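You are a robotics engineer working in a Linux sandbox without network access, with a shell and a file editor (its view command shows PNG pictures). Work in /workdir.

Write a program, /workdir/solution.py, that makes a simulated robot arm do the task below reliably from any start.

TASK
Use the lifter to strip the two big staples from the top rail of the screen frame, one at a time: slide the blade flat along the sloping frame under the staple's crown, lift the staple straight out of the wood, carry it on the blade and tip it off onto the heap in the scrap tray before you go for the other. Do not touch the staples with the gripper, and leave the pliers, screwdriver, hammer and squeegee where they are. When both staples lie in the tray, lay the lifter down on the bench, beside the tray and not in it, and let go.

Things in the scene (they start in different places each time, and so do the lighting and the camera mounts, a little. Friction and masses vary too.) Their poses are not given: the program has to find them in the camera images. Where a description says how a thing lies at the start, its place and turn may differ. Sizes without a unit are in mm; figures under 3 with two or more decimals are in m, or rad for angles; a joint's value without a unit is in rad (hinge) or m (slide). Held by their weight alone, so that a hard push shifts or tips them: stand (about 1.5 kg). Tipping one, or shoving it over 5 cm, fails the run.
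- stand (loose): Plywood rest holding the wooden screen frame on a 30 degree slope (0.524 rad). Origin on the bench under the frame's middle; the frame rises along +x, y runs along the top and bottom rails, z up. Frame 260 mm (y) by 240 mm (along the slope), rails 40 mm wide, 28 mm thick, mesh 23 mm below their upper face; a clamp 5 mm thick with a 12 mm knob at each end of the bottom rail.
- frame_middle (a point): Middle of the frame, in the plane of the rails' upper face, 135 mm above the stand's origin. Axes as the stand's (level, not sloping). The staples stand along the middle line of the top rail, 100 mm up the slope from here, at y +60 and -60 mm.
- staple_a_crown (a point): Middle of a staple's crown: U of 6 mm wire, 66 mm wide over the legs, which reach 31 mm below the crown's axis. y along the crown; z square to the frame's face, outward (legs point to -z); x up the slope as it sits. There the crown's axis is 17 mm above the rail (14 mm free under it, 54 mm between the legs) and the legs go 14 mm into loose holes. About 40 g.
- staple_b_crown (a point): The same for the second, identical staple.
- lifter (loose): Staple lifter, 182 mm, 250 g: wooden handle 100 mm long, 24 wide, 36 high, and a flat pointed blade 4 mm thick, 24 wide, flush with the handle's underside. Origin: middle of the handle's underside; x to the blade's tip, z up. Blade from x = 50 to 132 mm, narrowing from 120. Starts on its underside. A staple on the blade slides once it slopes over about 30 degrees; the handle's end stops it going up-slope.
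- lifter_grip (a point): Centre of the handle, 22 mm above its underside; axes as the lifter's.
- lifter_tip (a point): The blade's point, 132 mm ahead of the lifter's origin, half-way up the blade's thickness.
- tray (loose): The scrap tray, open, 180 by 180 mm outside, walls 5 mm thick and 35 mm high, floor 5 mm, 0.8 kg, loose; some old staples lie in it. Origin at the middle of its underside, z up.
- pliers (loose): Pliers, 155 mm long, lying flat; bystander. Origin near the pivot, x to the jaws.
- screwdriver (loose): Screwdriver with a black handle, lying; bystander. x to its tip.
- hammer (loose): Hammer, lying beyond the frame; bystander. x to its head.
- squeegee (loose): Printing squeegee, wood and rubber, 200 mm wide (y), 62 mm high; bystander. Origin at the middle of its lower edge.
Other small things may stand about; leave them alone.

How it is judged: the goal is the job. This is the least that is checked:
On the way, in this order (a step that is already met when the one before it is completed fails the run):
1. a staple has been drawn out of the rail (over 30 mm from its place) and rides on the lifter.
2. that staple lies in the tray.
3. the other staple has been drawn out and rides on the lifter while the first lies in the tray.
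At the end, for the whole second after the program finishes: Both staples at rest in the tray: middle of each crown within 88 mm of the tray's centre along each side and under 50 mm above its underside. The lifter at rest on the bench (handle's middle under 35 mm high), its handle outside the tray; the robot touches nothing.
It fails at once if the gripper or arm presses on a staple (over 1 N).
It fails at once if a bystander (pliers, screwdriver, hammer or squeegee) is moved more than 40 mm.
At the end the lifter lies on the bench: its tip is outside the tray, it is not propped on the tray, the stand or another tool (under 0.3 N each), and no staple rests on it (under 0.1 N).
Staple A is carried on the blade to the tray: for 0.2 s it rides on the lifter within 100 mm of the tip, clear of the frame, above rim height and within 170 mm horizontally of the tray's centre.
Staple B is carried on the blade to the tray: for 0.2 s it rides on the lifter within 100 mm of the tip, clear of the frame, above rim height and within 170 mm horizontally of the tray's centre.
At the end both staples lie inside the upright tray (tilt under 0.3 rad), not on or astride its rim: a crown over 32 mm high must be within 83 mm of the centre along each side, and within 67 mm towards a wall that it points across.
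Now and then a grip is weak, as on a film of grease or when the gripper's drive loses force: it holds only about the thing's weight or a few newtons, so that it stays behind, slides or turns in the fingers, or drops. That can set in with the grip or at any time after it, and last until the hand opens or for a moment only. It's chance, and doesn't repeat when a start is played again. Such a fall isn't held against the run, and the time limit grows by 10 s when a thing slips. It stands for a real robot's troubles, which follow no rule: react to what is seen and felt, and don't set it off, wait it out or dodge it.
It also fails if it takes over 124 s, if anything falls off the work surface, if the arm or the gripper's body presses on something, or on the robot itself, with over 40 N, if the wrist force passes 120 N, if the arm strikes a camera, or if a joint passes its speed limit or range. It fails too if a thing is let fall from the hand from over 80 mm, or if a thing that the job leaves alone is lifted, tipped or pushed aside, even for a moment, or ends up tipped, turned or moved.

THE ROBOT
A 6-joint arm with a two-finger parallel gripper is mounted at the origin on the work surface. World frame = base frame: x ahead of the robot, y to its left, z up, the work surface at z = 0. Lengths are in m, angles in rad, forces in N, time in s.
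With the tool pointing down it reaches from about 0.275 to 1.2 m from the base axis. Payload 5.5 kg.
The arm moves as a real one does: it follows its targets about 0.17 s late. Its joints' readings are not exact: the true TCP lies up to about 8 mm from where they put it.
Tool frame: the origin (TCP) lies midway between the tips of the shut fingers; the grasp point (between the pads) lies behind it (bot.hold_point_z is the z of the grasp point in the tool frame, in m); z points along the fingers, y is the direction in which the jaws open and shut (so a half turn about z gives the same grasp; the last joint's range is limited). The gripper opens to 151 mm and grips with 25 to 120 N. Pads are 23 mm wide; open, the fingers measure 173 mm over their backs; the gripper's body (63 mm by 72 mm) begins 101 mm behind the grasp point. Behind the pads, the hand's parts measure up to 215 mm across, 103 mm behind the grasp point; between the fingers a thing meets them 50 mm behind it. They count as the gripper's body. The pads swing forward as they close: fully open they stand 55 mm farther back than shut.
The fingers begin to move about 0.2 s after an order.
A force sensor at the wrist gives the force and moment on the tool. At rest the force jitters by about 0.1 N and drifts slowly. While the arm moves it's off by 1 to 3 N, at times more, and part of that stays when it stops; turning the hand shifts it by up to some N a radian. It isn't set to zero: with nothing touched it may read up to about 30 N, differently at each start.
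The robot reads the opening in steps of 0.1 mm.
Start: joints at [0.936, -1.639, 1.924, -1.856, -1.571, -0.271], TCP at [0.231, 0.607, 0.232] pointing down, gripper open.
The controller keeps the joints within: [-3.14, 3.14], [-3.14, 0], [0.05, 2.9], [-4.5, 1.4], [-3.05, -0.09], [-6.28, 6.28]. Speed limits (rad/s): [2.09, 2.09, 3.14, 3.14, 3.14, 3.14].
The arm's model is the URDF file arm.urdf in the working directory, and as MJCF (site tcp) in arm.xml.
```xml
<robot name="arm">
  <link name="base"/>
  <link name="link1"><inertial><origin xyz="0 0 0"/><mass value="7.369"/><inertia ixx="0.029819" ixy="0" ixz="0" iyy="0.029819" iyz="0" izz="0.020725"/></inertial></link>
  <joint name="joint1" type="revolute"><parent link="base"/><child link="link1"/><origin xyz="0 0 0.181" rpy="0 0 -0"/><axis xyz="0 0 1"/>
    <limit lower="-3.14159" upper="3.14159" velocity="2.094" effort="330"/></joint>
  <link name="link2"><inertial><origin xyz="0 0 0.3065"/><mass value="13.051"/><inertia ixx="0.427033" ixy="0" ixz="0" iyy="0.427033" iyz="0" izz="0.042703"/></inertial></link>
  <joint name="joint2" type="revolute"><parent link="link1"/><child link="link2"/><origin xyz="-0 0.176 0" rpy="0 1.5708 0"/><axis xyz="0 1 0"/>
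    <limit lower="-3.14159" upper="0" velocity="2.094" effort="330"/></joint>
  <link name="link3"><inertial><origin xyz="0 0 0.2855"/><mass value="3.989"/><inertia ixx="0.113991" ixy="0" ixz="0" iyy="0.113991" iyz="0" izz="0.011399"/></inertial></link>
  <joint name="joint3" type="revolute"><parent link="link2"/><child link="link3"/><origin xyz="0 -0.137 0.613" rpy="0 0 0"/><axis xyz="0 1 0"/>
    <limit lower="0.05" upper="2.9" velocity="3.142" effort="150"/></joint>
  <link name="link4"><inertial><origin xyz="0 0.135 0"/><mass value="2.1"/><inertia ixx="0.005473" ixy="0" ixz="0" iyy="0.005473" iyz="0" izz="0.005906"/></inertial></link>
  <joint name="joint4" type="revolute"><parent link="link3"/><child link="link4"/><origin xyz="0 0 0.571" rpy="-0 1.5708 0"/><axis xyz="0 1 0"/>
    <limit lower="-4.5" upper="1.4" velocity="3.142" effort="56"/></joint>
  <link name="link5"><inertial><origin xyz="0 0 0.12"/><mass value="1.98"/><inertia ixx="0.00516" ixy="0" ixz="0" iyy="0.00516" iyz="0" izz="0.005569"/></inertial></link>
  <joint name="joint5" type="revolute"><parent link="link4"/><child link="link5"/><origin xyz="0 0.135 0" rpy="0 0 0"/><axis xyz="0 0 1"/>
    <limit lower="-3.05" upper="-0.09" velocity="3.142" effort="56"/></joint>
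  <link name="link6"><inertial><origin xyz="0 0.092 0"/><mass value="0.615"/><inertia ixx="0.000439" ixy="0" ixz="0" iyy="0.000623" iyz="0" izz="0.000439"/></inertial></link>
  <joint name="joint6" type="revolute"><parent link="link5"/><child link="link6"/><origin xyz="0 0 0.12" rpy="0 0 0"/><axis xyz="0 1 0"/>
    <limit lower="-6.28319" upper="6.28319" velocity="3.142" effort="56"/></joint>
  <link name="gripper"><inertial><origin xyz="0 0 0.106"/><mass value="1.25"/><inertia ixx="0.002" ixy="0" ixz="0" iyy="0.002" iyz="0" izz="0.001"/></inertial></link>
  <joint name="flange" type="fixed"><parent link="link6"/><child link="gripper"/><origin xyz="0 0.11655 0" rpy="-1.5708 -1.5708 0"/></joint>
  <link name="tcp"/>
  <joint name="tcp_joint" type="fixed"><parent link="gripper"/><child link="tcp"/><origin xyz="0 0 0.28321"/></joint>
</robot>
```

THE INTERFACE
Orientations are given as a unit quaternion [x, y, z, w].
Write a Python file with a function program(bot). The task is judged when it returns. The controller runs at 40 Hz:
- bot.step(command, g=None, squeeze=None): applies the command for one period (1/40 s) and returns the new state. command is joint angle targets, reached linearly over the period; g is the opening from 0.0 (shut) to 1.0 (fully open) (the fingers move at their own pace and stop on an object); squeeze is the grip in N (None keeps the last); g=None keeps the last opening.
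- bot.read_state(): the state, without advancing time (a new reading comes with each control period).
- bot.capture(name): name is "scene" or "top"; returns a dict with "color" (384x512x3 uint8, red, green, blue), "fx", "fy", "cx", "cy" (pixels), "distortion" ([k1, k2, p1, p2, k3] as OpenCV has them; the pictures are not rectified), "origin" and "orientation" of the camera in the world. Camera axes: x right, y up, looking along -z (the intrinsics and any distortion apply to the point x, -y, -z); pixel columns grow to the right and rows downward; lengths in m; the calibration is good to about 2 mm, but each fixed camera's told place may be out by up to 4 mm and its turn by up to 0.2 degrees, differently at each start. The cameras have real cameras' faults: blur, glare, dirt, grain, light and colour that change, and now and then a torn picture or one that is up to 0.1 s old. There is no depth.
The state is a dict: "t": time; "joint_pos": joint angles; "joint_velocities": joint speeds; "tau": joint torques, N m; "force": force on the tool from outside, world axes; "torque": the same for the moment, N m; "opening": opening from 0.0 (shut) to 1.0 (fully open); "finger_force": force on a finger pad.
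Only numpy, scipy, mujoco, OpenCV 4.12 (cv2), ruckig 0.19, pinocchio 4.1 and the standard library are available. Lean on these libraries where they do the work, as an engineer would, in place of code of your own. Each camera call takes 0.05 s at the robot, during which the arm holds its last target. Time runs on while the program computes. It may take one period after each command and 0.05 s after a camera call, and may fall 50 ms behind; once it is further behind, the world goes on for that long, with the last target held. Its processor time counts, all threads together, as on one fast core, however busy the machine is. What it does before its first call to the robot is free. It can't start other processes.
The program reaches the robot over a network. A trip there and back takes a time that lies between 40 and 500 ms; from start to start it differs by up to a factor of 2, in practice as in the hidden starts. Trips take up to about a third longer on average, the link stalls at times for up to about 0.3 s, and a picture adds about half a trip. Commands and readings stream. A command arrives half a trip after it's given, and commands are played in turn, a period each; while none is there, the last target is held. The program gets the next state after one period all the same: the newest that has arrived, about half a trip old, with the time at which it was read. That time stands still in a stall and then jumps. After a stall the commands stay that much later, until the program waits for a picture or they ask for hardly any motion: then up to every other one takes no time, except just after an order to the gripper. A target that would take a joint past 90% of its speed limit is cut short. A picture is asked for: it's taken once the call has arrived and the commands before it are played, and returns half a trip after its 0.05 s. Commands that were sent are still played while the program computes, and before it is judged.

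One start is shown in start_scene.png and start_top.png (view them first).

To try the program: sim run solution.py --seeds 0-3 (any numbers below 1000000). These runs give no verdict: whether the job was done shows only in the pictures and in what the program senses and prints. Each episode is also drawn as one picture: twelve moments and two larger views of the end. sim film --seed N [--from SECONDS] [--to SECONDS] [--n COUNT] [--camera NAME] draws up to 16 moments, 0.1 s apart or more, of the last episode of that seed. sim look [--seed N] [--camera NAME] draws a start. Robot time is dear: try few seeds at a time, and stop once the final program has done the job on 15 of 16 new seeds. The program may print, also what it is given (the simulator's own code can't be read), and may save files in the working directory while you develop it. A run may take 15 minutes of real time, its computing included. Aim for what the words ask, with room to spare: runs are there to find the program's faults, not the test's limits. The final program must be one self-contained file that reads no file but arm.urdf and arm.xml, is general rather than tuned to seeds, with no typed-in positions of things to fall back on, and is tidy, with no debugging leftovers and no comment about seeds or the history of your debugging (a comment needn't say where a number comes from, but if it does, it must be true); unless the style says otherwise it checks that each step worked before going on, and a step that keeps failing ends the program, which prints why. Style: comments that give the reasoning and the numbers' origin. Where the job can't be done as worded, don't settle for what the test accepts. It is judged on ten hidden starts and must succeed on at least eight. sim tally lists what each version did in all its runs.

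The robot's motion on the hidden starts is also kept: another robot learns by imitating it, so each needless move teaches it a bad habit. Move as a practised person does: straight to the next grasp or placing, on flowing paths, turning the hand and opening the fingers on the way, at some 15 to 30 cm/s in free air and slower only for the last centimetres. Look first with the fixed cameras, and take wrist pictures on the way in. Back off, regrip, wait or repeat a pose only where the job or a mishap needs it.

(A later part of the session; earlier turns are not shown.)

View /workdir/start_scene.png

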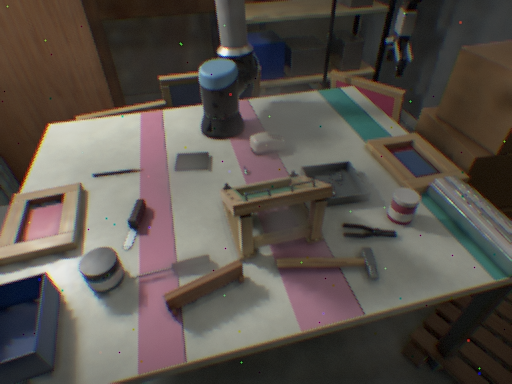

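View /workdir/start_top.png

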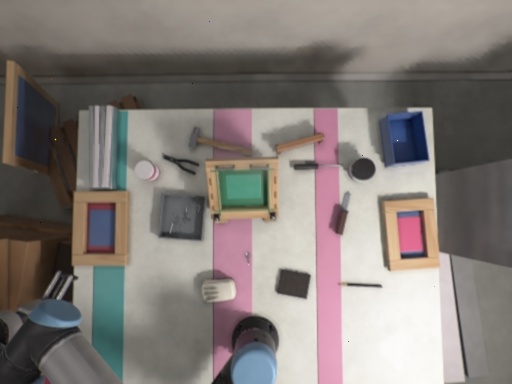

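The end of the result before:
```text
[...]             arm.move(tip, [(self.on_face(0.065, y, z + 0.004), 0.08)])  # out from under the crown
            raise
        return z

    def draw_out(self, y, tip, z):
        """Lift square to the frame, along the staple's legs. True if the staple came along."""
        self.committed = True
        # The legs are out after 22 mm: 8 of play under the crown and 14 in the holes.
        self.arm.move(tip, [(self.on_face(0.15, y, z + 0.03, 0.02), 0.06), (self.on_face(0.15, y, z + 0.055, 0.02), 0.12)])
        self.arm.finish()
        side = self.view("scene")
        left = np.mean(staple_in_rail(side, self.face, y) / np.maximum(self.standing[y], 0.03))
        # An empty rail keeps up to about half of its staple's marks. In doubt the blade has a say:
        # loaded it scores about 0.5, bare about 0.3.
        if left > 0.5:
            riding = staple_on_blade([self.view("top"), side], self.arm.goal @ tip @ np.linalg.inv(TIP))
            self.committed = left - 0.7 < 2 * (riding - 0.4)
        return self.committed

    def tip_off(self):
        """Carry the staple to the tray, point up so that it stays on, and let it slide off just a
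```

```bash
cd /workdir && cat -n solution.py | sed -n 1,470p
```

```bash
cd /workdir && cat -n solution.py | sed -n 470,940p
```

```text
     1	"""Strip two staples from a screen frame with a lifter and tip them into the scrap tray."""
     2	from collections import deque
     3	from itertools import product
     4	
     5	import cv2
     6	import mujoco
     7	import numpy as np
     8	from scipy.spatial.transform import Rotation
     9	
    10	cv2.setNumThreads(1)
    11	
    12	# ---------------------------------------------------------------- geometry
    13	
    14	
    15	def pose(p=(0, 0, 0), yaw=0.0, pitch=0.0, roll=0.0):
    16	    """4x4 transform, or a stack of them if the arguments are arrays. Pitch > 0 dips the x axis."""
    17	    p = np.asarray(p, float)
    18	    T = np.zeros(np.broadcast(p[..., 0], yaw, pitch, roll).shape + (4, 4))
    19	    cy, sy, cp, sp, cr, sr = (f(a) for a in (yaw, pitch, roll) for f in (np.cos, np.sin))
    20	    T[..., 0, 0], T[..., 0, 1], T[..., 0, 2] = cy * cp, cy * sp * sr - sy * cr, cy * sp * cr + sy * sr
    21	    T[..., 1, 0], T[..., 1, 1], T[..., 1, 2] = sy * cp, sy * sp * sr + cy * cr, sy * sp * cr - cy * sr
    22	    T[..., 2, 0], T[..., 2, 1], T[..., 2, 2] = -sp, cp * sr, cp * cr
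    23	    T[..., :3, 3] = p
    24	    T[..., 3, 3] = 1
    25	    return T
    26	
    27	
    28	def coords(T):
    29	    """x, y, z, yaw, pitch, roll of a transform."""
    30	    return np.r_[T[:3, 3], Rotation.from_matrix(T[:3, :3]).as_euler("ZYX")]
    31	
    32	
    33	def flat(X):
    34	    """Pose(s) on the bench from x, y, yaw."""
    35	    X = np.asarray(X, float)
    36	    return pose(X * [1, 1, 0], X[..., 2])
    37	
    38	
    39	def raised(T, dz):
    40	    return pose((0, 0, dz)) @ T
    41	
    42	
    43	def apply(T, pts):
    44	    pts = np.asarray(pts, float)
    45	    shift = T[..., None, :3, 3] if pts.ndim > 1 else T[..., :3, 3]
    46	    return pts @ np.swapaxes(T[..., :3, :3], -1, -2) + shift
    47	
    48	
    49	def wrap(a):
    50	    return (a + np.pi) % (2 * np.pi) - np.pi
    51	
    52	
    53	def ramp(x, a, b):
    54	    return np.clip((x - a) / (b - a), 0, 1)
    55	
    56	
    57	def lattice(*axes):
    58	    """All combinations of the values along each axis, one per row."""
    59	    return np.stack(np.meshgrid(*axes, indexing="ij"), -1).reshape(-1, len(axes))
    60	
    61	
    62	def span(half, step):
    63	    n = round(half / step)
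    64	    return np.arange(-n, n + 1) * step
    65	
    66	
    67	def gap(pts, T, hx, hy):
    68	    """Distance in plan from points to a rectangle at pose T."""
    69	    p = apply(np.linalg.inv(T), pts)
    70	    return np.hypot(np.maximum(abs(p[..., 0]) - hx, 0), np.maximum(abs(p[..., 1]) - hy, 0))
    71	
    72	
    73	def loop(corners):
    74	    c = np.array(corners, float)
    75	    return np.stack([c, np.roll(c, -1, 0)], 1)
    76	
    77	
    78	def rect(hx, hy, z):
    79	    return loop([(hx, hy, z), (-hx, hy, z), (-hx, -hy, z), (hx, -hy, z)])
    80	
    81	
    82	def box(hx, hy, z0, z1):
    83	    low, high = rect(hx, hy, z0), rect(hx, hy, z1)
    84	    return np.vstack([low, high, np.stack([low[:, 0], high[:, 0]], 1)])
    85	
    86	
    87	def walls(hx, hy, width, z0, floor, z1):
    88	    """Solids (low corner, high corner) of four walls round a floor."""
    89	    return [((hx - width, -hy, z0), (hx, hy, z1)), ((-hx, -hy, z0), (width - hx, hy, z1)),
    90	            ((-hx, hy - width, z0), (hx, hy, z1)), ((-hx, -hy, z0), (hx, width - hy, z1)),
    91	            ((-hx, -hy, z0), (hx, hy, floor))]
    92	
    93	
    94	# ---------------------------------------------------------------- the things (sizes from the task)
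    95	
    96	SLOPE = 0.524
    97	FACE = pose((0, 0, 0.135), pitch=-SLOPE)  # in the stand's axes: x up the slope, z out of the rails
    98	STAND_HALF = (0.125, 0.13)                # footprint of the sloping frame
    99	STAPLE_X, STAPLE_Y, CROWN_Z = 0.100, 0.060, 0.017
   100	TRAY_HALF = (0.09, 0.09)
   101	TIP = pose((0.132, 0, 0))                 # in the lifter's axes: the blade's point, on its underside
   102	
   103	# A model is its edges and the solids that can hide them.
   104	FRAME = (np.vstack([box(0.12, 0.13, -0.028, 0), rect(0.08, 0.09, 0), rect(0.08, 0.09, -0.023)]),
   105	         walls(0.12, 0.13, 0.04, -0.028, -0.023, 0))
   106	TRAY = (box(0.09, 0.09, 0, 0.035), [((-0.09, -0.09, 0), (0.09, 0.09, 0.035))])
   107	STAND_BULK = [((-0.125, -0.13, 0), (0.0, 0.13, 0.135)), ((0.0, -0.13, 0), (0.125, 0.13, 0.195))]
   108	HANDLE = (box(0.05, 0.012, 0, 0.036), [((-0.05, -0.012, 0), (0.05, 0.012, 0.036))])
   109	BLADE = (loop([(0.05, -0.012, 0.003), (0.12, -0.012, 0.003), (0.132, 0, 0.003),
   110	               (0.12, 0.012, 0.003), (0.05, 0.012, 0.003)])[:4], HANDLE[1])
   111	IN_HANDLE = lattice(span(0.042, 0.014), (-0.006, 0.006), (0.007, 0.018, 0.03))
   112	PAST_HANDLE = np.vstack([lattice((-0.066, -0.076), (-0.005, 0.005), [0.03]),
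   113	                         lattice((0.08, 0.095, 0.11), (-0.005, 0.005), [0.004])])
   114	# Rough bulk of the shut fingers, the gripper and the wrist, in the tool's axes.
   115	HAND = [((-0.013, 0.012, -0.05), (0.013, 0.024, 0)), ((-0.013, -0.024, -0.05), (0.013, -0.012, 0)),
   116	        ((-0.016, 0.018, -0.13), (0.016, 0.055, -0.05)), ((-0.016, -0.055, -0.13), (0.016, -0.018, -0.05)),
   117	        ((-0.038, -0.04, -0.25), (0.038, 0.04, -0.12)), ((-0.055, -0.055, -0.46), (0.055, 0.055, -0.25))]
   118	# The lifter on its underside and on either side, in axes that stand under the handle's middle.
   119	LYING = [pose((0, 0, z), roll=k * np.pi / 2) @ pose((0, 0, -0.018)) for k, z in ((0, 0.018), (1, 0.012), (-1, 0.012))]
   120	
   121	
   122	def staple_wires(leg):
   123	    """A staple about its crown's middle: the ends of the crown that a blade leaves in sight, and the legs."""
   124	    return np.array([wire for s in (1, -1) for wire in (((0, s * 0.015, 0), (0, s * 0.03, 0)),
   125	                                                        ((0, s * 0.03, -0.002), (0, s * 0.03, -leg)))])
   126	
   127	
   128	# ---------------------------------------------------------------- seeing
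   129	
   130	CAMERAS = ("top", "scene")
   131	BENCH = ((0.15, 0.95), (-0.62, 0.62))  # x and y range of the work surface that is searched
   132	
   133	
   134	def plan(step, z):
   135	    """A grid of points over the bench at height z."""
   136	    x, y = (np.arange(*r, step) for r in BENCH)
   137	    return lattice(x, y, [z]).reshape(len(x), len(y), 3)
   138	
   139	
   140	class View:
   141	    """One picture with its camera. Colours are scaled so that the bare bench is white (1, 1, 1)."""
   142	
   143	    def __init__(self, shot, shift=0.0):
   144	        self.axes = Rotation.from_quat(shot["orientation"]).as_matrix() * [1, -1, -1]
   145	        self.eye = np.array(shot["origin"], float)
   146	        self.focal = np.array([shot["fx"], shot["fy"]])
   147	        self.centre = np.array([shot["cx"], shot["cy"]]) + shift
   148	        self.distortion = shot["distortion"]
   149	        raw = np.ascontiguousarray(shot["color"])
   150	        median = cv2.medianBlur(raw, 3)
   151	        stuck = cv2.absdiff(raw, median) > 70  # hot and dead pixels
   152	        self.img = cv2.GaussianBlur(np.where(stuck, median, raw).astype(np.float32), (0, 0), 0.6)
   153	        bench = self.at(plan(0.025, 0)).reshape(-1, 3)
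   154	        self.img /= np.median(bench[bench.sum(1) >= np.median(bench.sum(1))], 0).astype(np.float32)
   155	        r, g, b = cv2.split(np.log(cv2.GaussianBlur(self.img, (0, 0), 0.7) + 0.03))
   156	        self.dark = -np.log(self.img[..., 0] + 0.03)  # in red, where the bench's pink stripes hardly show
   157	        # How much a pixel looks like the handle: dark, reddish, and not bluish as the stripes are.
   158	        self.brown = (0.3 + 0.7 * ramp(r - g, 0.03, 0.14)) * ramp(g - b, -0.13, -0.03) * ramp(self.dark, 0.1, 0.5)
   159	        self.wooden = ramp(r - b, 0.1, 0.3) * ramp(g - b, -0.03, 0.05)
   160	        self.green = g - r
   161	
   162	    def project(self, pts):
   163	        q = (pts - self.eye) @ self.axes
   164	        x, y = q[..., 0] / q[..., 2], q[..., 1] / q[..., 2]
   165	        k1, k2, p1, p2, k3 = self.distortion
   166	        r2 = x * x + y * y
   167	        k = 1 + r2 * (k1 + r2 * (k2 + r2 * k3))
   168	        return np.stack([x * k + 2 * p1 * x * y + p2 * (r2 + 2 * x * x),
   169	                         y * k + 2 * p2 * x * y + p1 * (r2 + 2 * y * y)], -1) * self.focal + self.centre
   170	
   171	    def sample(self, uv, img=None):
   172	        img = self.img if img is None else img
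   173	        where = uv.reshape(len(uv), -1, 2).astype(np.float32)
   174	        out = cv2.remap(img, where, None, cv2.INTER_LINEAR, borderMode=cv2.BORDER_REPLICATE)
   175	        return out.reshape(uv.shape[:-1] + img.shape[2:])
   176	
   177	    def at(self, pts, img=None):
   178	        return self.sample(self.project(pts), img)
   179	
   180	    def hidden(self, pts, T, solids):
   181	        """Which world points lie behind one of the solids of a thing at pose T."""
   182	        inverse = np.linalg.inv(T)
   183	        pts = apply(inverse, pts)[:, None]
   184	        ray = apply(inverse, self.eye) - pts + 1e-9
   185	        solids = np.asarray(solids, float)
   186	        t0, t1 = (solids[:, 0] + 2e-4 - pts) / ray, (solids[:, 1] - 2e-4 - pts) / ray
   187	        enter, leave = np.minimum(t0, t1).max(-1), np.maximum(t0, t1).min(-1)
   188	        return ((enter < leave) & (leave > 0)).any(1)
   189	
   190	
   191	class Outline:
   192	    """The edges of a model near pose T that a view can see, cut into pieces of about 8 pixels."""
   193	
   194	    def __init__(self, view, model, T, hand=None):
   195	        edges, solids = model
   196	        ends = view.project(apply(T, edges))
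   197	        cut = []
   198	        for (a, b), px in zip(edges, np.linalg.norm(ends[:, 1] - ends[:, 0], axis=1)):
   199	            if px >= 3:
   200	                p = a + np.linspace(0.7 / px, 1 - 0.7 / px, max(1, round(px / 8)) + 1)[:, None] * (b - a)
   201	                cut += zip(p[:-1], p[1:])
   202	        cut = np.array(cut)
   203	        middles = apply(T, cut.mean(1))
   204	        hidden = view.hidden(middles, T, solids)
   205	        if hand is not None:
   206	            hidden |= view.hidden(middles, hand, HAND)
   207	        self.view, self.pieces = view, cut[~hidden]
   208	
   209	    def score(self, Ts, reach):
   210	        """Mean contrast across the edges for each pose, between points `reach` pixels to either side.
   211	
   212	        The root keeps one strong edge from outvoting several faint ones, and hue counts double
   213	        because shadows change only the brightness."""
   214	        if not len(self.pieces):
   215	            return np.zeros(len(Ts))
   216	        uv = self.view.project(apply(Ts, self.pieces.reshape(-1, 3))).reshape(len(Ts), -1, 2, 1, 2)
   217	        along = uv[:, :, 1] - uv[:, :, 0]
   218	        length = np.linalg.norm(along, axis=-1, keepdims=True) + 1e-6
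   219	        across = along[..., ::-1] * [reach, -reach] / length
   220	        p = uv[:, :, 0] + np.array([[0.125], [0.375], [0.625], [0.875]]) * along
   221	        step = (self.view.sample(p + across) - self.view.sample(p - across)).mean(2)
   222	        contrast = np.linalg.norm(2 * step - step.mean(-1, keepdims=True), axis=-1)
   223	        return np.average(np.sqrt(contrast + 0.02), axis=1, weights=length[0, :, 0, 0])
   224	
   225	
   226	def maximise(score, starts, spread, rounds=7, count=48):
   227	    """Refine the best of `starts` by cross-entropy search; score(X, reach) goes from coarse to fine."""
   228	    rng = np.random.default_rng(0)
   229	    starts = np.atleast_2d(starts)
   230	    x, cov = starts[np.argmax(score(starts, 1.6))], np.diag(np.square(spread))
   231	    weights = np.log((count // 6 + 0.5) / np.arange(1, count // 6 + 1))
   232	    weights /= weights.sum()
   233	    for reach in np.linspace(1.6, 0.85, rounds):
   234	        d = rng.standard_normal((count // 2, len(x))) @ np.linalg.cholesky(cov).T
   235	        d = np.vstack([0 * x, d, -d])
   236	        d = d[np.argsort(-score(x + d, reach))[:len(weights)]]
   237	        x, cov = x + weights @ d, 0.2 * cov + 0.6 * (d.T * weights) @ d
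   238	    return x, score(x[None], 0.85)[0]
   239	
   240	
   241	def around(x, along, across, turn):
   242	    """Poses (x, y, yaw) round x, shifted in its own axes."""
   243	    return x + lattice(along, across, turn) @ flat(x)[:3, :3].T
   244	
   245	
   246	def rectangles(grid, feature, half, band, yaws, count, allowed=1.0):
   247	    """The best places (x, y, yaw) where a rectangle stands out in a plan view on all four sides."""
   248	    step = grid[1, 0, 0] - grid[0, 0, 0]
   249	    size = int(np.hypot(*feature.shape))
   250	    nx, ny, nb = (max(1, round(v / step)) for v in (*half, band))
   251	    best, best_yaw = np.zeros(feature.shape, np.float32), np.zeros(feature.shape)
   252	    for yaw in yaws:
   253	        R = np.array([[np.cos(yaw), np.sin(yaw)], [-np.sin(yaw), np.cos(yaw)]])
   254	        M = np.c_[R, (np.array(feature.shape[::-1]) - 1) / 2 - R @ [size / 2, size / 2]]
   255	        turned = cv2.warpAffine(feature, M, (size, size), flags=cv2.INTER_LINEAR | cv2.WARP_INVERSE_MAP,
   256	                                borderMode=cv2.BORDER_REPLICATE)
   257	        sides, k = [], nb // 2 + 1
   258	        for axis, n, kernel in ((0, nx, (2 * ny - 1, nb | 1)), (1, ny, (nb | 1, 2 * nx - 1))):
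   259	            strip = cv2.blur(turned, kernel)
   260	            sides += [np.roll(strip, s * (n - k), axis) - np.roll(strip, s * (n + k), axis) for s in (1, -1)]
   261	        score = cv2.warpAffine(np.min(sides, 0) + 0.3 * np.mean(sides, 0), M, feature.shape[::-1])
   262	        best_yaw[score > best] = yaw
   263	        best = np.maximum(best, score)
   264	    best = (best * allowed).astype(np.float32)
   265	    found = []
   266	    for _ in range(count):
   267	        i, j = np.unravel_index(np.argmax(best), best.shape)
   268	        found.append(np.array([*grid[i, j, :2], best_yaw[i, j]]))
   269	        cv2.circle(best, (int(j), int(i)), max(nx, ny), -1.0, -1)
   270	    return found
   271	
   272	
   273	def find_stand(top, side):
   274	    """The stand's x, y, yaw, the fit's score, and for each camera the pixel shift that makes them agree."""
   275	    grid = plan(0.007, 0.125)
   276	    mesh = np.clip(top.at(grid, top.green), -0.1, 0.1) - 0.1 * top.at(grid, top.wooden)  # green within wood
   277	
   278	    def fit(x, columns, starts, spread, rounds):
   279	        outlines = [Outline(v, FRAME, flat(x) @ FACE) for v in (top, side)]
   280	        return maximise(lambda X, r: sum(o.score(flat(X[:, c]) @ FACE, r) for o, c in zip(outlines, columns)) / 2,
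   281	                        starts, spread, rounds, count=72)
   282	
   283	    fits = [fit(x, ([0, 1, 2], [0, 1, 2]), around(x, span(0.018, 0.006), span(0.012, 0.006), span(0.12, 0.06)),
   284	                (0.004, 0.004, 0.03), 4)
   285	            for x in rectangles(grid, mesh, (0.07, 0.09), 0.02, np.radians(np.arange(-45, 46, 7.5)), 3)]
   286	    x, _ = max(fits, key=lambda f: f[1])
   287	    # Each camera's told pose is some mm off, so each gets an x and y of its own.
   288	    apart = span(0.006, 0.002)
   289	    own, score = fit(x, ([0, 1, 2], [3, 4, 2]), np.r_[x, x[:2]] + lattice(apart, [0], [0], apart, [0]),
   290	                     (0.003, 0.003, 0.012, 0.003, 0.003), 9)
   291	    # The slanting scene camera is the poorer judge of x.
   292	    x = np.array([0.65 * own[0] + 0.35 * own[3], (own[1] + own[4]) / 2, own[2]])
   293	    shifts = [v.project(np.r_[p, FACE[2, 3]]) - v.project(np.r_[x[:2], FACE[2, 3]])
   294	              for v, p in ((top, own[:2]), (side, own[3:]))]
   295	    return x, score, shifts
   296	
   297	
   298	def beside(stand, pts):
   299	    """From 0 to 1, how well places suit the tray or the lifter at the start: they lie within
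   300	    a forearm's length of the stand, and the other tools lie beyond it."""
   301	    away = gap(pts, flat(stand), *STAND_HALF)
   302	    return (away > 0.04) * (1 - 0.6 * ramp(away, 0.28, 0.34)) * (1 - 0.6 * ramp(pts[..., 0] - stand[0], 0, 0.1))
   303	
   304	
   305	def find_tray(views, stand):
   306	    """The tray's x, y, yaw and the fit's score: a dark square away from the stand."""
   307	    grid = plan(0.0075, 0.025)
   308	    dark = sum(np.clip(v.at(grid, v.dark), -0.2, 0.8) for v in views)
   309	    # Its shadow is as square as it is, but lighter: the tray's own walls must lie on dark pixels.
   310	    ring = np.vstack([a + t * (b - a) for a, b in rect(0.083, 0.083, 0.025) for t in np.arange(0, 1, 0.125)])
   311	    fits = []
   312	    for x in rectangles(grid, dark, TRAY_HALF, 0.02, np.radians(np.arange(-45, 45, 6)), 4, beside(stand, grid)):
   313	        outlines = [Outline(v, TRAY, flat(x)) for v in views]
   314	
   315	        def score(X, reach):
   316	            return sum(o.score(flat(X), reach) + 0.2 * np.minimum(v.at(apply(flat(X), ring), v.dark), 1).mean(1)
   317	                       for o, v in zip(outlines, views)) / 2
   318	        fits.append(maximise(score, around(x, span(0.035, 0.007), span(0.035, 0.007), span(0.24, 0.08)),
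   319	                             (0.004, 0.004, 0.04), rounds=6))
   320	    return max(fits, key=lambda f: f[1])
   321	
   322	
   323	def lifter_score(views, T):
   324	    """score(poses, reach) for a free lifter near pose T: its outline, and brown only where the handle is."""
   325	    parts = [(v, Outline(v, HANDLE, T), Outline(v, BLADE, T)) for v in views]
   326	    top = views[0]
   327	    wood = np.maximum(top.brown, top.wooden)
   328	
   329	    def score(Ts, reach):
   330	        total = sum(0.55 * handle.score(Ts, reach) + 0.45 * blade.score(Ts, reach)
   331	                    + 0.12 * v.at(apply(Ts, IN_HANDLE), v.brown).mean(1) for v, handle, blade in parts)
   332	        sunk = np.maximum(-apply(Ts, [(-0.05, 0, 0.004), (0.132, 0, 0.004)])[..., 2].min(1), 0)  # into the bench
   333	        return total / 2 - 0.2 * top.at(apply(Ts, PAST_HANDLE), wood).mean(1) - 10 * sunk
   334	    return score
   335	
   336	
   337	def find_lifter(views, likely, ground=np.eye(4), attitudes=LYING, count=2):
   338	    """Pose and score of the lifter lying on the plane `ground` in one of the `attitudes`.
   339	
   340	    likely(points) rates places from 0 to 1; the `count` best places are tried."""
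   341	    grid = plan(0.004, 0.018)
   342	    points = apply(ground, grid)
   343	    brown = sum(v.at(points, v.brown) for v in views)
   344	    fits = []
   345	    for spot in rectangles(grid, brown, (0.055, 0.016), 0.012, np.radians(np.arange(-90, 90, 9)), count, likely(points)):
   346	        for x0, lying in product((spot, spot + [0, 0, np.pi]), attitudes):
   347	            score = lifter_score(views, ground @ flat(x0) @ lying)
   348	            x, s = maximise(lambda X, r: score(ground @ flat(X) @ lying, r),
   349	                            around(x0, span(0.028, 0.007), span(0.016, 0.004), span(0.28, 0.056)),
   350	                            (0.004, 0.003, 0.04), rounds=6)
   351	            T = ground @ flat(x) @ lying
   352	            # On its side the blade is a mere line, which any edge on the bench can stand in for.
   353	            fits.append((T, s - 0.25 * (1 - likely(T[:3, 3])) - 0.04 * (lying is not LYING[0])))
   354	    return max(fits, key=lambda f: f[1])
   355	
   356	
   357	def find_fallen(views, place, stand, tray):
   358	    """Pose and score of a lifter that left the hand above `place`: on the bench, in the tray, on the frame or against it."""
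   359	    def near(pts):
   360	        return 1 - ramp(np.linalg.norm(pts[..., :2] - place[:2], axis=-1), 0.2, 0.4)
   361	
   362	    def on_stand(pts):
   363	        return gap(pts, flat(stand), *STAND_HALF) == 0
   364	
   365	    def in_tray(pts):
   366	        return gap(pts, flat(tray), *TRAY_HALF) == 0
   367	
   368	    def slope(T):
   369	        """The plane of T, with its origin moved so that the bench's search grid covers it."""
   370	        return T @ pose((-np.mean(BENCH[0]), 0, 0))
   371	
   372	    fits = [find_lifter(views, lambda p: near(p) * ~on_stand(p) * ~in_tray(p)),
   373	            find_lifter(views, lambda p: near(p) * in_tray(p), pose((0, 0, 0.015))),
   374	            find_lifter(views, lambda p: near(p) * on_stand(p), slope(flat(stand) @ FACE @ pose((0, 0, -0.012))))]
   375	    # One that slides down the frame may end with its heel on the bench, leaning on the bottom rail's edge.
   376	    edge = flat(stand) @ pose(apply(FACE, (-0.12, 0, 0)))
   377	    for steep in (0.55, 0.75, 0.95):
   378	        def leaning(pts):
   379	            heel_down = abs(pts[..., 2] - 0.05 * np.sin(steep) - 0.004) < 0.012
   380	            return near(pts) * heel_down * (gap(pts, edge, 0.15, 0.15) == 0)
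   381	        fits.append(find_lifter(views, leaning, slope(edge @ pose(pitch=-steep)), count=1))
   382	
   383	    def propped(T, s):
   384	        """Let a fit tilt and rise, as on a rim or a rail, and believe that if it is clearly better."""
   385	        score, seat = lifter_score(views, T), upright(T)
   386	
   387	        def tilted(X):
   388	            return seat @ pose(X[:, :3], X[:, 3], X[:, 4]) @ np.linalg.inv(seat) @ T
   389	        starts = lattice(span(0.012, 0.006), span(0.004, 0.004), span(0.018, 0.006), [0], span(0.3, 0.06))
   390	        x, better = maximise(lambda X, r: score(tilted(X), r), starts, (0.003, 0.002, 0.003, 0.03, 0.03))
   391	        gain = better - score(T[None], 0.85)[0] - 0.03
   392	        return (tilted(x[None])[0], s + gain) if gain > 0 else (T, s)
   393	    return max((propped(*fit) for fit in fits), key=lambda f: f[1])
   394	
   395	
   396	def upright(T):
   397	    """For a lifter at pose T, axes under the handle's middle with z out of its uppermost face."""
   398	    return max((T @ np.linalg.inv(lying) for lying in LYING), key=lambda U: U[2, 2])
   399	
   400	
   401	def clutter_map(views, stand, tray):
   402	    """From 0 to about 2 over plan(0.005, 0): how much each spot looks like something other than bare bench."""
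   403	    grid = plan(0.005, 0.0)
   404	    points = grid.reshape(-1, 3)
   405	    clutter = np.zeros(grid.shape[:2], np.float32)
   406	    for v in views:
   407	        # Things show as edges, as specks, or by being dark or wooden. The stripes run the length of the bench,
   408	        # so they drop out with each column's median. What the tray and stand hide says nothing.
   409	        colour = cv2.GaussianBlur(np.log(v.at(grid) + 0.03), (0, 0), 0.8)
   410	        plain = colour - np.median(colour, 0)
   411	        edges = np.hypot(*np.gradient(cv2.GaussianBlur(plain[..., 0], (0, 0), 0.8)))
   412	        grey = np.clip(128 + 100 * plain.mean(-1), 0, 255).astype(np.uint8)
   413	        specks = cv2.absdiff(grey, cv2.medianBlur(grey, 11)).astype(np.float32)
   414	        grain = np.median(specks)
   415	        seen = np.max([ramp(edges, 0.025, 0.08), ramp(specks - 3 * grain, 3, 7),
   416	                       ramp(-colour[..., 0], 0.5, 0.8), v.at(grid, v.wooden)], 0)
   417	        hidden = v.hidden(points, flat(tray), TRAY[1]) | v.hidden(points, flat(stand), STAND_BULK)
   418	        clutter += seen * (1 - cv2.dilate(hidden.reshape(grey.shape).astype(np.uint8), np.ones((7, 7))))
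   419	    return clutter
   420	
   421	
   422	def find_rest(views, stand, tray):
   423	    """Pose on the emptiest bit of bench beside the tray, for laying the lifter down."""
   424	    X = np.r_[tray[:2], 0] + lattice(span(0.24, 0.015), span(0.24, 0.015), span(1.5, 0.3))
   425	    T = flat(X)
   426	    # The lifter with a margin, and the room that the opening fingers need.
   427	    needed = apply(T, np.vstack([lattice(np.linspace(-0.07, 0.155, 10), span(0.03, 0.02), [0]),
   428	                                 lattice((-0.01, 0.03), (-0.055, 0.055), [0])]))
   429	    cell = ((needed[..., 1::-1] - (BENCH[1][0], BENCH[0][0])) / 0.005).astype(np.float32)
   430	    clutter = cv2.dilate(cv2.blur(clutter_map(views, stand, tray), (2, 2)), np.ones((4, 4)))
   431	    mess = cv2.remap(clutter, cell, None, cv2.INTER_LINEAR, borderValue=1.0)
   432	    from_tray = gap(needed, flat(tray), *TRAY_HALF).min(1)
   433	    usable = ((from_tray > 0.012) & (gap(needed, flat(stand), *STAND_HALF).min(1) > 0.03)
   434	              & (gap(T[:, :3, 3], flat(stand), *STAND_HALF) > 0.11)  # half the hand's width
   435	              & (np.hypot(X[:, 0], X[:, 1]) > 0.36))                 # clear of the arm's inner limit
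   436	    cost = mess.mean(1) + 0.3 * mess.max(1) + 0.03 * abs(X[:, 2]) + 1.5 * gap(needed, flat(tray), 0, 0).mean(1)
   437	    return T[np.argmin(cost + 100 * ~usable)]
   438	
   439	
   440	def find_held(views, background, T, hand, hold_z):
   441	    """Where the lifter is that is believed to be at pose T over the mesh, in a hand at pose `hand`.
   442	
   443	    Returns its pose if it has kept its seat in the fingers, so that only a shift in plan is open
   444	    (the errors of arm, cameras and grasp); its pose if it may also have turned or slid; and by how
   445	    much the second fits better. `background` is the scene camera's view with the hand away."""
   446	    top, side = views
   447	    pivot = apply(np.linalg.inv(T) @ hand, (0, 0, hold_z))
   448	    lengthwise, crosswise = np.linspace(0.06, 0.12, 7), span(0.007, 0.007)
   449	    on_blade = lattice(lengthwise, crosswise, [0.004])
   450	    round_blade = np.vstack([lattice(lengthwise, (-0.019, 0.019), [0.004]), lattice([0.14], crosswise, [0.004])])
   451	    under_point = lattice((0.11, 0.125, 0.14), crosswise, [-0.011])
   452	    # The frame has edges of its own. From above, the blade is told from them by not being green;
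   453	    # from the front, by what has changed, in hue more than in brightness because of the shadows.
   454	    green = np.clip(top.green, 0, 0.25)
   455	    change = cv2.GaussianBlur(np.log((side.img + 0.05) / (background.img + 0.05)), (0, 0), 0.6)
   456	    brightness = change.mean(-1, keepdims=True)
   457	    changed = np.minimum(np.hypot(brightness[..., 0] / 0.8, np.linalg.norm(change - brightness, axis=-1) / 0.16), 1)
   458	
   459	    def place(X):
   460	        X = np.pad(X, ((0, 0), (0, 4 - X.shape[1])))
   461	        return pose(X[:, :3]) @ T @ pose(pivot, pitch=X[:, 3]) @ pose(-pivot)
   462	
   463	    def contrast(view, img, Ts, high, low):
   464	        return view.at(apply(Ts, high), img).mean(1) - view.at(apply(Ts, low), img).mean(1)
   465	
   466	    def scorer(T, side_weight=1.0, change_weight=0.4):
   467	        parts = [(w * k, Outline(v, model, T, hand)) for v, w in ((top, 1), (side, side_weight))
   468	                 for model, k in ((HANDLE, 0.4), (BLADE, 0.6))]
   469	
   470	        def score(X, reach):
```

```text
   470	        def score(X, reach):
   471	            Ts = place(X)
   472	            return (sum(w * outline.score(Ts, reach) for w, outline in parts)
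   473	                    + contrast(top, green, Ts, round_blade, on_blade)
   474	                    + change_weight * contrast(side, changed, Ts, on_blade[9:], under_point)
   475	                    - 0.03 * np.square(X[:, :3] / 0.02).sum(1))
   476	        return score
   477	
   478	    seated, _ = maximise(scorer(T, 0.3, 0.0), lattice(span(0.024, 0.003), span(0.015, 0.003)),
   479	                         (0.002, 0.002), rounds=5)
   480	    # The scene camera looks along the blade, so it is the one that shows a turn. Its 2 mm of doubt
   481	    # in height are granted to the seated pose as well.
   482	    plain = scorer(T)(np.r_[seated, 0, 0] + lattice([0], [0], span(0.002, 0.001), [0]), 0.85).max()
   483	    fits = []
   484	    for pitch in (-0.4, 0.0, 0.4, 0.8):
   485	        starts = lattice(span(0.02, 0.005), [seated[1]], (-0.015, -0.0075, 0), pitch + span(0.2, 0.04))
   486	        fits.append(maximise(scorer(place(np.array([[0, 0, 0, pitch]]))[0]), starts,
   487	                             (0.003, 0.001, 0.003, 0.03), rounds=4))
   488	    free, best = max(fits, key=lambda f: f[1])
   489	    return place(seated[None])[0], place(free[None])[0], best - plain
   490	
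   491	
   492	def frame_shift(top, face, hand):
   493	    """How far the frame appears from where it was found, having been nudged or because the picture is torn."""
   494	    outline = Outline(top, FRAME, face, hand)
   495	    shifts = lattice(span(0.012, 0.001), span(0.016, 0.001), [0])
   496	    score = outline.score(pose(shifts) @ face, 1.0)
   497	    return shifts[np.argmax(score)] if score.max() > score[len(shifts) // 2] + 0.03 else np.zeros(3)
   498	
   499	
   500	def ridges(view, wires, Ts):
   501	    """For each pose, how much the wires stand out from both their sides, and how much bluer they are."""
   502	    uv = view.project(apply(Ts, wires.reshape(-1, 3))).reshape(len(Ts), -1, 2, 1, 2)
   503	    along = uv[:, :, 1] - uv[:, :, 0]
   504	    length = np.linalg.norm(along, axis=-1, keepdims=True) + 1e-6
   505	    across = along[..., ::-1] * [2.2, -2.2] / length  # the wire is about 2 pixels thick
   506	    p = uv[:, :, 0] + np.linspace(0.1, 0.9, 5)[:, None] * along
   507	    wire, left, right = (np.log(view.sample(q) + 0.05).mean(2) for q in (p, p + across, p - across))
   508	    contrast = np.maximum(((wire - left) * (wire - right)).sum(-1), 0) ** 0.25
   509	    blue = (wire - (left + right) / 2) @ [-0.5, -0.5, 1]
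   510	    return [np.average(v, axis=1, weights=length[0, :, 0, 0]) for v in (contrast, blue)]
   511	
   512	
   513	def staple_in_rail(side, face, y):
   514	    """Two measures of a staple standing at y. Steel may be dark or gleam, but is bluer than wood and mesh."""
   515	    Ts = face @ pose(lattice([STAPLE_X], y + span(0.002, 0.002), CROWN_Z + span(0.002, 0.001)))
   516	    contrast, blue = ridges(side, staple_wires(0.015), Ts)
   517	    return np.array([contrast.max() ** 2, blue.max()])
   518	
   519	
   520	def staple_on_blade(views, T):
   521	    """How well a staple fits that hangs anywhere on the blade, at any skew and swing."""
   522	    yaw = coords(T)[3]
   523	
   524	    def score(X, _):
   525	        Ts = pose(apply(T, X[:, :3]), yaw + X[:, 3], X[:, 4], X[:, 5])
   526	        return sum(ridges(v, staple_wires(0.028), Ts)[0] for v in views) / 2
   527	    starts = lattice(np.arange(0.054, 0.11, 0.004), span(0.012, 0.004), [0.007], span(0.6, 0.15), [0], [0])
   528	    return maximise(score, starts, (0.003, 0.003, 0.002, 0.1, 0.2, 0.1))[1]
   529	
   530	
   531	def heap_change(before, after, tray):
   532	    """How strongly thin lines have appeared on the tray's floor. Shadows are broad and are filtered out."""
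   533	    axis = span(0.078, 0.002)
   534	    floor = apply(flat(tray), lattice(axis, axis, [0.012]).reshape(len(axis), len(axis), 3))
   535	    changes = []
   536	    for old, new in zip(before, after):
   537	        d = cv2.GaussianBlur(np.log((new.at(floor).mean(-1) + 0.05) / (old.at(floor).mean(-1) + 0.05)), (0, 0), 0.8)
   538	        thin = np.maximum(*(cv2.morphologyEx(d, op, np.ones((7, 7))) for op in (cv2.MORPH_TOPHAT, cv2.MORPH_BLACKHAT)))
   539	        changes.append(np.percentile(thin, 97) - 2.5 * np.median(thin))  # the median stands for the grain
   540	    return max(changes)
   541	
   542	
   543	# ---------------------------------------------------------------- moving
   544	
   545	DT = 1 / 40
   546	FAST, TURN_RATE = 0.28, 1.0  # m/s and rad/s in free air
   547	
   548	
   549	class Arm:
   550	    """Streams straight Cartesian legs through a 0.4 s window, which rounds their starts, ends and corners."""
   551	    WINDOW = np.hanning(18)[1:-1] / np.hanning(18).sum()
   552	
   553	    def __init__(self, bot):
   554	        self.bot = bot
   555	        self.model = mujoco.MjModel.from_xml_path("arm.xml")
   556	        self.data = mujoco.MjData(self.model)
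   557	        self.state = bot.read_state()
   558	        self.sent = np.array(self.state["joint_pos"])
   559	        self.orders = {}   # for the gripper, sent with the next command
   560	        self.guard = None  # called after every period; may raise
   561	        self.halt()
   562	
   563	    def fk(self, q):
   564	        self.data.qpos[:] = q
   565	        mujoco.mj_kinematics(self.model, self.data)
   566	        T = pose(self.data.site("tcp").xpos)
   567	        T[:3, :3] = self.data.site("tcp").xmat.reshape(3, 3)
   568	        return T
   569	
   570	    def ik(self, T, q):
   571	        J = np.zeros((6, 6))
   572	        for _ in range(20):
   573	            now = self.fk(q)
   574	            error = np.r_[T[:3, 3] - now[:3, 3], Rotation.from_matrix(T[:3, :3] @ now[:3, :3].T).as_rotvec()]
   575	            if abs(error).max() < 2e-5:
   576	                return q
   577	            mujoco.mj_comPos(self.model, self.data)
   578	            mujoco.mj_jacSite(self.model, self.data, J[:3], J[3:], self.model.site("tcp").id)
   579	            q = q + np.linalg.solve(J.T @ J + 1e-5 * np.eye(6), J.T @ error)
   580	        raise Failure("a pose is out of the arm's reach")
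   581	
   582	    @property
   583	    def goal(self):
   584	        """The TCP pose at which the legs given so far end."""
   585	        return self.fk(self.targets[-1])
   586	
   587	    @property
   588	    def measured(self):
   589	        return self.fk(self.state["joint_pos"])
   590	
   591	    def halt(self):
   592	        """Stop at the last command sent, dropping what is left in the window."""
   593	        self.targets = deque([self.sent] * len(self.WINDOW), len(self.WINDOW))
   594	
   595	    def step(self, q=None):
   596	        self.targets.append(self.targets[-1] if q is None else q)
   597	        self.sent = self.WINDOW @ np.array(self.targets)
   598	        self.state = self.bot.step(self.sent, **self.orders)
   599	        self.orders = {}
   600	        if self.guard:
   601	            self.guard()
   602	
   603	    def move(self, point, legs, stop=None):
   604	        """Take `point` (a pose in the tool's axes) along legs of (pose, speed). False if stop() cut in."""
   605	        to_tool = np.linalg.inv(point)
   606	        for T, speed in legs:
   607	            start = coords(self.goal @ point)
   608	            d = coords(T) - start
   609	            d[3:] = wrap(d[3:])
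   610	            n = int(max(np.linalg.norm(d[:3]) / speed, np.linalg.norm(d[3:]) / TURN_RATE) / DT) + 1
   611	            for x in start + np.arange(1, n + 1)[:, None] / n * d:
   612	                self.step(self.ik(pose(x[:3], *x[3:]) @ to_tool, self.targets[-1]))
   613	                if stop and stop():
   614	                    return False
   615	        return True
   616	
   617	    def wait(self, seconds, stop=None):
   618	        for _ in range(round(seconds / DT)):
   619	            self.step()
   620	            if stop and stop():
   621	                return False
   622	        return True
   623	
   624	    def finish(self, extra=0.0, stop=None):
   625	        """Let the window run out, and wait `extra` seconds more."""
   626	        return self.wait((len(self.WINDOW) - 1) * DT + extra, stop)
   627	
   628	
   629	# ---------------------------------------------------------------- the job
   630	
   631	FULL_OPENING = 0.151
   632	SQUEEZE = 80.0
   633	# The hand leans forward on the handle, which keeps the wrist out of the arm's inner limit on the slope.
   634	GRASP_LEAN = 0.2
   635	# Point down by this much, the blade meets the rail with its springy point while the handle's heel,
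   636	# a far stiffer contact, is still 11 mm above the bottom rail.
   637	DIP = 0.06
   638	TIP_OFF = 0.9  # rad, well past the 30 degrees at which a staple starts to slide
   639	
   640	
   641	def handle_grasp(lean=GRASP_LEAN):
   642	    """The tool's pose on the handle: a little ahead of its middle, towards the weight of the steel blade,
   643	    with the fingertips 13 mm off the bench, which is more than the arm's error."""
   644	    return pose((0.010, 0, 0.013), pitch=lean) @ pose(roll=np.pi)
   645	
   646	
   647	class Failure(Exception):
   648	    """The job cannot go on."""
   649	
   650	
   651	class Mishap(Exception):
   652	    """The lifter has slipped, dropped or bumped into something, and needs a fresh look and a fresh grip."""
   653	
   654	
   655	class Job:
   656	    def __init__(self, bot):
   657	        self.bot, self.arm = bot, Arm(bot)
   658	        self.no_load = np.array(self.arm.state["force"])
   659	        self.held = np.linalg.inv(handle_grasp())  # in the tool's axes: the pose under the handle's middle
   660	        self.width = 0.024                # of the handle between the pads
   661	        self.holding = False
   662	        self.committed = False            # a staple is coming out or riding, so that the only way is on
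   663	        self.weak_for = 0
   664	        self.heap = None                  # pictures from before a staple was tipped off, until it is seen in the tray
   665	        self.missing = 0                  # staples that left the rail and were not seen in the tray
   666	
   667	    # ---- looking
   668	
   669	    def view(self, name):
   670	        return View(self.bot.capture(name), self.shifts[CAMERAS.index(name)])
   671	
   672	    def look(self):
   673	        return [self.view(name) for name in CAMERAS]
   674	
   675	    def survey(self, find):
   676	        """Find the stand, and with find(views, stand) -> (scores by name, result) whatever else is wanted.
   677	        Poor fits, as from a torn picture, get new pictures."""
   678	        good = dict(stand=0.44, tray=0.52, lifter=0.48)  # just under what right fits score in ordinary pictures
   679	        tries = []
   680	        for _ in range(3):
   681	            shots = [self.bot.capture(name) for name in CAMERAS]
   682	            stand, score, shifts = find_stand(*map(View, shots))
   683	            views = [View(*pair) for pair in zip(shots, shifts)]
   684	            scores, result = find(views, stand)
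   685	            worst = min((s / good[name], name) for name, s in dict(scores, stand=score).items())
   686	            tries.append((worst, stand, shifts, views, result))
   687	            if worst[0] >= 1:
   688	                break
   689	        (quality, name), self.stand, self.shifts, views, result = max(tries, key=lambda t: t[0])
   690	        if quality < 0.7:
   691	            raise Failure(f"cannot make out the {name}")
   692	        self.face, self.background = flat(self.stand) @ FACE, views[1]
   693	        return views, result
   694	
   695	    def begin(self):
   696	        def find(views, stand):
   697	            tray, tray_score = find_tray(views, stand)
   698	            lifter, score = find_lifter(views, lambda p: beside(stand, p) * (gap(p, flat(tray), *TRAY_HALF) > 0.15),
   699	                                        attitudes=LYING[:1], count=6)
   700	            return dict(tray=tray_score, lifter=score), (tray, lifter)
   701	
   702	        views, (self.tray, self.home) = self.survey(find)
   703	        self.rest = find_rest(views, self.stand, self.tray)
   704	        # The staple nearer the tray goes first, so that the second is never carried over a standing one.
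   705	        near = self.side_of(flat(self.tray)) * STAPLE_Y
   706	        self.staples = [near, -near]
   707	        self.standing = {y: staple_in_rail(views[1], self.face, y) for y in self.staples}
   708	        # What is brown now, apart from the lifter, can be ignored if the lifter has to be looked for again.
   709	        self.old_brown = [cv2.circle(cv2.dilate(v.brown, np.ones((3, 3))),
   710	                                     v.project(apply(self.home, (0.03, 0, 0.02))).astype(int).tolist(), 35, 0, -1)
   711	                          for v in views]
   712	
   713	    def look_again(self, place):
   714	        """Take the empty hand out of the cameras' way and find the lifter, last known above `place`."""
   715	        def find(views, stand):
   716	            for v, old in zip(views, self.old_brown):
   717	                v.brown = np.maximum(v.brown - old, 0)
   718	            lifter, score = find_fallen(views, place, stand, self.tray)
   719	            return dict(lifter=score), lifter
   720	
   721	        here = self.arm.goal @ self.held
   722	        aside = pose((0.25, np.copysign(0.55, here[1, 3]), 0.25), coords(here)[3])
   723	        self.arm.move(self.held, [(raised(here, 0.06), 0.15)] + self.route(raised(here, 0.06), aside))
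   724	        self.arm.finish()
   725	        views, lifter = self.survey(find)
   726	        if self.heap is not None and self.heap_grew(views):
   727	            self.heap = None
   728	        return lifter
   729	
   730	    def side_of(self, T):
   731	        return np.sign(apply(np.linalg.inv(self.face), T[:3, 3])[1])
   732	
   733	    def on_face(self, x, y, z, pitch=DIP):
   734	        return self.face @ pose((x, y, z), pitch=pitch)
   735	
   736	    # ---- feeling
   737	
   738	    def empty(self):
   739	        return self.arm.state["opening"] < 0.08  # the handle reads 0.14
   740	
   741	    def ease_grip(self):
   742	        """Ease the grip to about a third, so that a lifter that sits too low gives way when it meets the bench.
   743	        Shut fingers keep their force whatever squeeze is ordered, so they are opened by part of the pads' give."""
   744	        arm = self.arm
   745	        arm.guard = None
   746	        if arm.state["finger_force"] > SQUEEZE / 2:
   747	            arm.orders = dict(g=0.35 * arm.state["opening"] + 0.65 * self.width / FULL_OPENING)
   748	
   749	    def watch_grip(self):
   750	        if self.empty():
   751	            self.holding = False
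   752	            raise Mishap("the lifter left the fingers")
   753	        self.weak_for = self.weak_for + 1 if self.arm.state["finger_force"] < SQUEEZE / 3 else 0
   754	        if self.weak_for >= 4 and not self.committed:
   755	            raise Mishap("the grip went weak")
   756	        # Near the bench the closing pads press the lifter down; higher up nothing should push this hard.
   757	        if self.arm.measured[2, 3] > 0.06 and self.load() > 25:
   758	            raise Mishap("the lifter bumped into something")
   759	
   760	    def load(self):
   761	        return np.linalg.norm(self.arm.state["force"] - self.no_load)
   762	
   763	    def push(self, direction, newtons):
   764	        """A stop() that fires when the force along `direction` has risen this much within 0.4 s.
   765	        Over so short a time the sensor's drift does not matter."""
   766	        recent = deque(maxlen=16)
   767	
   768	        def stop():
   769	            recent.append(self.arm.state["force"] @ direction)
   770	            return recent[-1] - recent[0] > newtons
   771	        return stop
   772	
   773	    # ---- moving
   774	
   775	    def route(self, start, end, clearance=0.05, depth=2):
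   776	        """Legs for the lifter's pose: straight, but bent where it would graze the stand or come too near the base."""
   777	        a, d = coords(start), coords(end) - coords(start)
   778	        d[3:] = wrap(d[3:])
   779	        X = a + np.linspace(0.1, 0.9, 17)[:, None] * d
   780	        T = pose(X[:, :3], *X[:, 3:].T)
   781	        ends = apply(T, [(-0.05, 0, 0), (0.132, 0, 0)])
   782	        # The lower bound keeps the way above the clamps' knobs on the bottom rail.
   783	        uphill = np.clip(apply(np.linalg.inv(flat(self.stand)), ends)[..., 0], -0.06, 0.11)
   784	        aside = np.maximum(gap(ends, flat(self.stand), *STAND_HALF) - clearance, 0)
   785	        needed = FACE[2, 3] + uphill * np.tan(SLOPE) + clearance - 3 * aside
   786	        detour = np.c_[X[:, :2] * np.maximum(0.34 / np.hypot(*X[:, :2].T) - 1, 0)[:, None],
   787	                       np.maximum(needed - ends[..., 2], 0).max(1)]
   788	        size = np.linalg.norm(detour, axis=1)
   789	        if depth == 0 or size.max() < 0.01:
   790	            return [(end, FAST)]
   791	        via = pose(detour[size.argmax()]) @ T[size.argmax()]
   792	        return self.route(start, via, clearance, depth - 1) + self.route(via, end, clearance, depth - 1)
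   793	
   794	    def grip(self, seat, grasp, width):
   795	        """Close on the handle, `width` across, with the tool at pose `grasp` in the axes `seat`."""
   796	        arm = self.arm
   797	        # Of the two grasps half a turn apart, take the one that keeps the wrist as it is.
   798	        grasp = max((grasp, grasp @ pose(yaw=np.pi)), key=lambda G: (seat @ G)[:3, 0] @ arm.goal[:3, 0])
   799	        self.held, self.width = np.linalg.inv(grasp), width
   800	        arm.orders = dict(g=(width + 0.035) / FULL_OPENING)  # room for the errors of arm and cameras
   801	        legs = (self.route(arm.goal @ self.held, seat @ pose((0, 0, 0.08)))
   802	                + [(seat @ pose((0, 0, 0.02)), 0.18), (seat, 0.08)])
   803	
   804	        def bumped():
   805	            return self.load() > 15
   806	        if not (arm.move(self.held, legs, bumped) and arm.finish(0, bumped)):
   807	            arm.halt()
   808	            raise Mishap("the fingers met something on the way to the handle")
   809	        arm.orders = dict(g=0.0, squeeze=SQUEEZE)
   810	        firm = not arm.wait(1.8, lambda: arm.state["finger_force"] > 0.7 * SQUEEZE)
   811	        # Squeezed, the pads give about 3 mm.
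   812	        if not firm or abs(arm.state["opening"] * FULL_OPENING + 0.003 - width) > 0.007:
   813	            self.let_go()
   814	            raise Mishap("no firm grip on the handle")
   815	        self.holding, self.weak_for, arm.guard = True, 0, self.watch_grip
   816	        arm.move(self.held, [(seat @ pose((0, 0, 0.04)), 0.15)])
   817	
   818	    def let_go(self):
   819	        arm, opening = self.arm, (self.width + 0.03) / FULL_OPENING
   820	        self.holding, arm.guard, arm.orders = False, None, dict(g=opening)
   821	        if arm.wait(2.5, lambda: arm.state["opening"] > opening - 0.07):
   822	            raise Failure("the fingers do not open")
   823	
   824	    def set_down(self, place):
   825	        """Lower the lifter from 35 mm above `place` on the bench and let go."""
   826	        arm = self.arm
   827	        # The bench is at the height where the lifter was picked up. Pressing a whole face on it
   828	        # would cost some 30 N a mm, so the handle is left 2.5 mm to settle.
   829	        down, landed = raised(place, 0.0025), self.push((0, 0, 1), 6)
   830	        arm.wait(DT)  # a fresh reading for the guard
   831	        self.ease_grip()
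   832	        if not (arm.move(self.held, [(raised(down, 0.01), 0.07), (down, 0.03)], landed) and arm.finish(0.1, landed)):
   833	            arm.halt()
   834	        doubtful = arm.state["finger_force"] < 1 or (arm.goal @ self.held - down)[2, 3] > 0.008
   835	        self.let_go()
   836	        if doubtful:
   837	            raise Mishap("the lifter did not come down as expected")
   838	
   839	    def pick(self, lifter):
   840	        """Take the lifter by its handle, however it lies; if there is work left, with its underside down."""
   841	        seat = upright(lifter)
   842	        top_face = lifter[:3, 2] @ seat[:3, :3]
   843	        on_side = abs(top_face[1]) > 0.5
   844	        # However steeply it lies, the hand stays near the vertical, where it clears the stand and the arm reaches.
   845	        pitch = coords(seat)[4]
   846	        lean = np.clip(pitch + GRASP_LEAN, -0.35, 0.35) - pitch
   847	        self.grip(seat, handle_grasp(lean), 0.036 if on_side else 0.024)
   848	        if seat[2, 2] < 0.98 or seat[2, 3] > 0.008:
   849	            raise Mishap("a lifter that was not flat on the bench is not seated well enough to work with")
   850	        if self.staples and on_side:
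   851	            self.grip(self.turn_up(np.sign(top_face[1])), handle_grasp(), 0.024)
   852	
   853	    def turn_up(self, towards):
   854	        """Right a lifter held on its side, its top face `towards` +y or -y. Returns its new pose on the bench.
   855	
   856	        The fingers are in the way of its underside, so it is put on the open bench where it first lay,
   857	        crosswise with its top to the robot, and then turned over by the two ends of its handle."""
   858	        arm = self.arm
   859	        middle = (self.home[0, 3], self.stand[1] + 0.32 * self.side_of(self.home), 0)  # the open hand clears the stand
   860	        spot = pose(middle, towards * np.pi / 2) @ pose((-0.04, 0, 0))
   861	        arm.move(self.held, self.route(arm.goal @ self.held, raised(spot, 0.1)) + [(raised(spot, 0.035), 0.18)])
   862	        self.set_down(spot)
   863	        arm.move(self.held, [(raised(spot, 0.08), 0.2)])
   864	        # Leaning 0.7 rad back, the pads miss both bench and blade. At this opening they stand 18 mm behind the TCP.
   865	        ends = pose(spot[:3, 3])
   866	        self.grip(ends, pose((0, 0, 0.0145), pitch=-0.7) @ pose((0, 0, -0.018), roll=np.pi), 0.1)
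   867	        turned = ends @ pose((0, 0, 0.018), pitch=np.pi / 2) @ pose((0, 0, -0.012))
   868	        self.held = self.held @ np.linalg.inv(turned) @ spot
   869	        arm.move(self.held, [(raised(spot, 0.035), 0.1)])
   870	        self.set_down(raised(spot, 0.004))  # the turn has made its height less certain
   871	        arm.move(np.eye(4), [(arm.goal @ pose((0, 0, -0.09)), 0.2)])
   872	        return spot
   873	
   874	    def park(self):
   875	        """Put a lifter whose seat in the fingers is not known back where it first lay. Returns where it was last held."""
   876	        arm = self.arm
   877	        here = arm.goal @ self.held
   878	        legs = []
   879	        if np.linalg.norm((here - self.home)[:2, 3]) > 0.08:
   880	            # Coming down backwards keeps a hanging point from jamming on the bench.
   881	            clear, above = raised(here, 0.04), raised(self.home @ pose((0.05, 0, 0)), 0.12)
   882	            legs = [(clear, 0.15)] + self.route(clear, above, 0.08)
   883	        # Should it fall out on the way, the shut fingers must not come down on it. So they stop above its
   884	        # height until the readings have caught up; lower down it meets the bench before it can leave the pads.
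   885	        if arm.move(self.held, legs + [(raised(self.home, 0.035), 0.15)], self.empty) and arm.finish(0.6, self.empty):
   886	            self.ease_grip()
   887	            if not arm.move(self.held, [(raised(self.home, 0.004), 0.02)], lambda: self.load() > 15):
   888	                arm.halt()
   889	        place = (arm.measured @ self.held)[:3, 3]
   890	        arm.finish()
   891	        self.let_go()
   892	        return place
   893	
   894	    def hover(self, y):
   895	        """Bring the blade over the mesh just short of the staple at y, and take pictures there."""
   896	        arm, back = self.arm, np.linalg.inv(TIP)
   897	        here = arm.goal @ self.held
   898	        y = np.copysign(0.04, y)  # here the whole blade shows against plain mesh
   899	        arm.move(self.held, self.route(here, self.on_face(0.055, y + 0.025 * self.side_of(here), 0.045) @ back)
   900	                 + [(self.on_face(0.06, y, 0.028) @ back, 0.15)])
   901	        arm.finish(0.15)  # the arm runs 0.17 s late
   902	        return self.look()
   903	
   904	    def aim(self, views):
   905	        """The blade's point in the tool's axes, such that it meets the frame as the cameras see the two."""
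   906	        hand = self.arm.goal
   907	        for last in (False, True):
   908	            seated, free, gain = find_held(views, self.background, hand @ self.held, hand, self.bot.hold_point_z)
   909	            sag = ((seated - free) @ TIP)[:3, 3] @ self.face[:3, 2]
   910	            if gain < 0.1 or abs(sag) < 0.005:  # a lifter that has not moved gains up to about 0.08
   911	                return np.linalg.inv(hand) @ pose(-frame_shift(views[0], self.face, hand)) @ seated @ TIP
   912	            if last:
   913	                raise Mishap("the lifter has moved in the fingers")
   914	            views = self.look()
   915	
   916	    def slide_under(self, y, tip):
   917	        """Set the blade's point on the top rail and slide it under the crown. Returns the sliding height."""
   918	        arm, to_face = self.arm, np.linalg.inv(self.face)
   919	        arm.wait(DT)  # a fresh reading, taken at rest
   920	        free = np.array(arm.state["force"])
   921	        rising = self.push(self.face[:3, 2], 1.1)
   922	
   923	        def felt():
   924	            """Where the point is and what pushes on it, in the frame's axes."""
   925	            return (to_face @ arm.measured @ tip)[:3, 3], to_face[:3, :3] @ (arm.state["force"] - free)
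   926	
   927	        def touched():
   928	            (_, _, z), (along, _, out) = felt()
   929	            slow = z < 0.0065  # higher up the arm is still moving fast enough to disturb the sensor
   930	            if np.hypot(along, out) > 5 and (not slow or -along > 1.5 * out):
   931	                raise Mishap("the blade met the frame too soon")
   932	            return rising() and slow and out > 0.8
   933	
   934	        def blocked():
   935	            (x, _, _), (along, _, _) = felt()
   936	            return x > 0.093 and along < -6  # the stand starts to slide at about 13 N
   937	
   938	        try:
   939	            # There are only 14 mm under the crown, so the rail's height is found by touch, on the strip between
   940	            # its inner edge (x = 80 mm) and the crown. Slowly, for news of a touch comes up to a second late,
```

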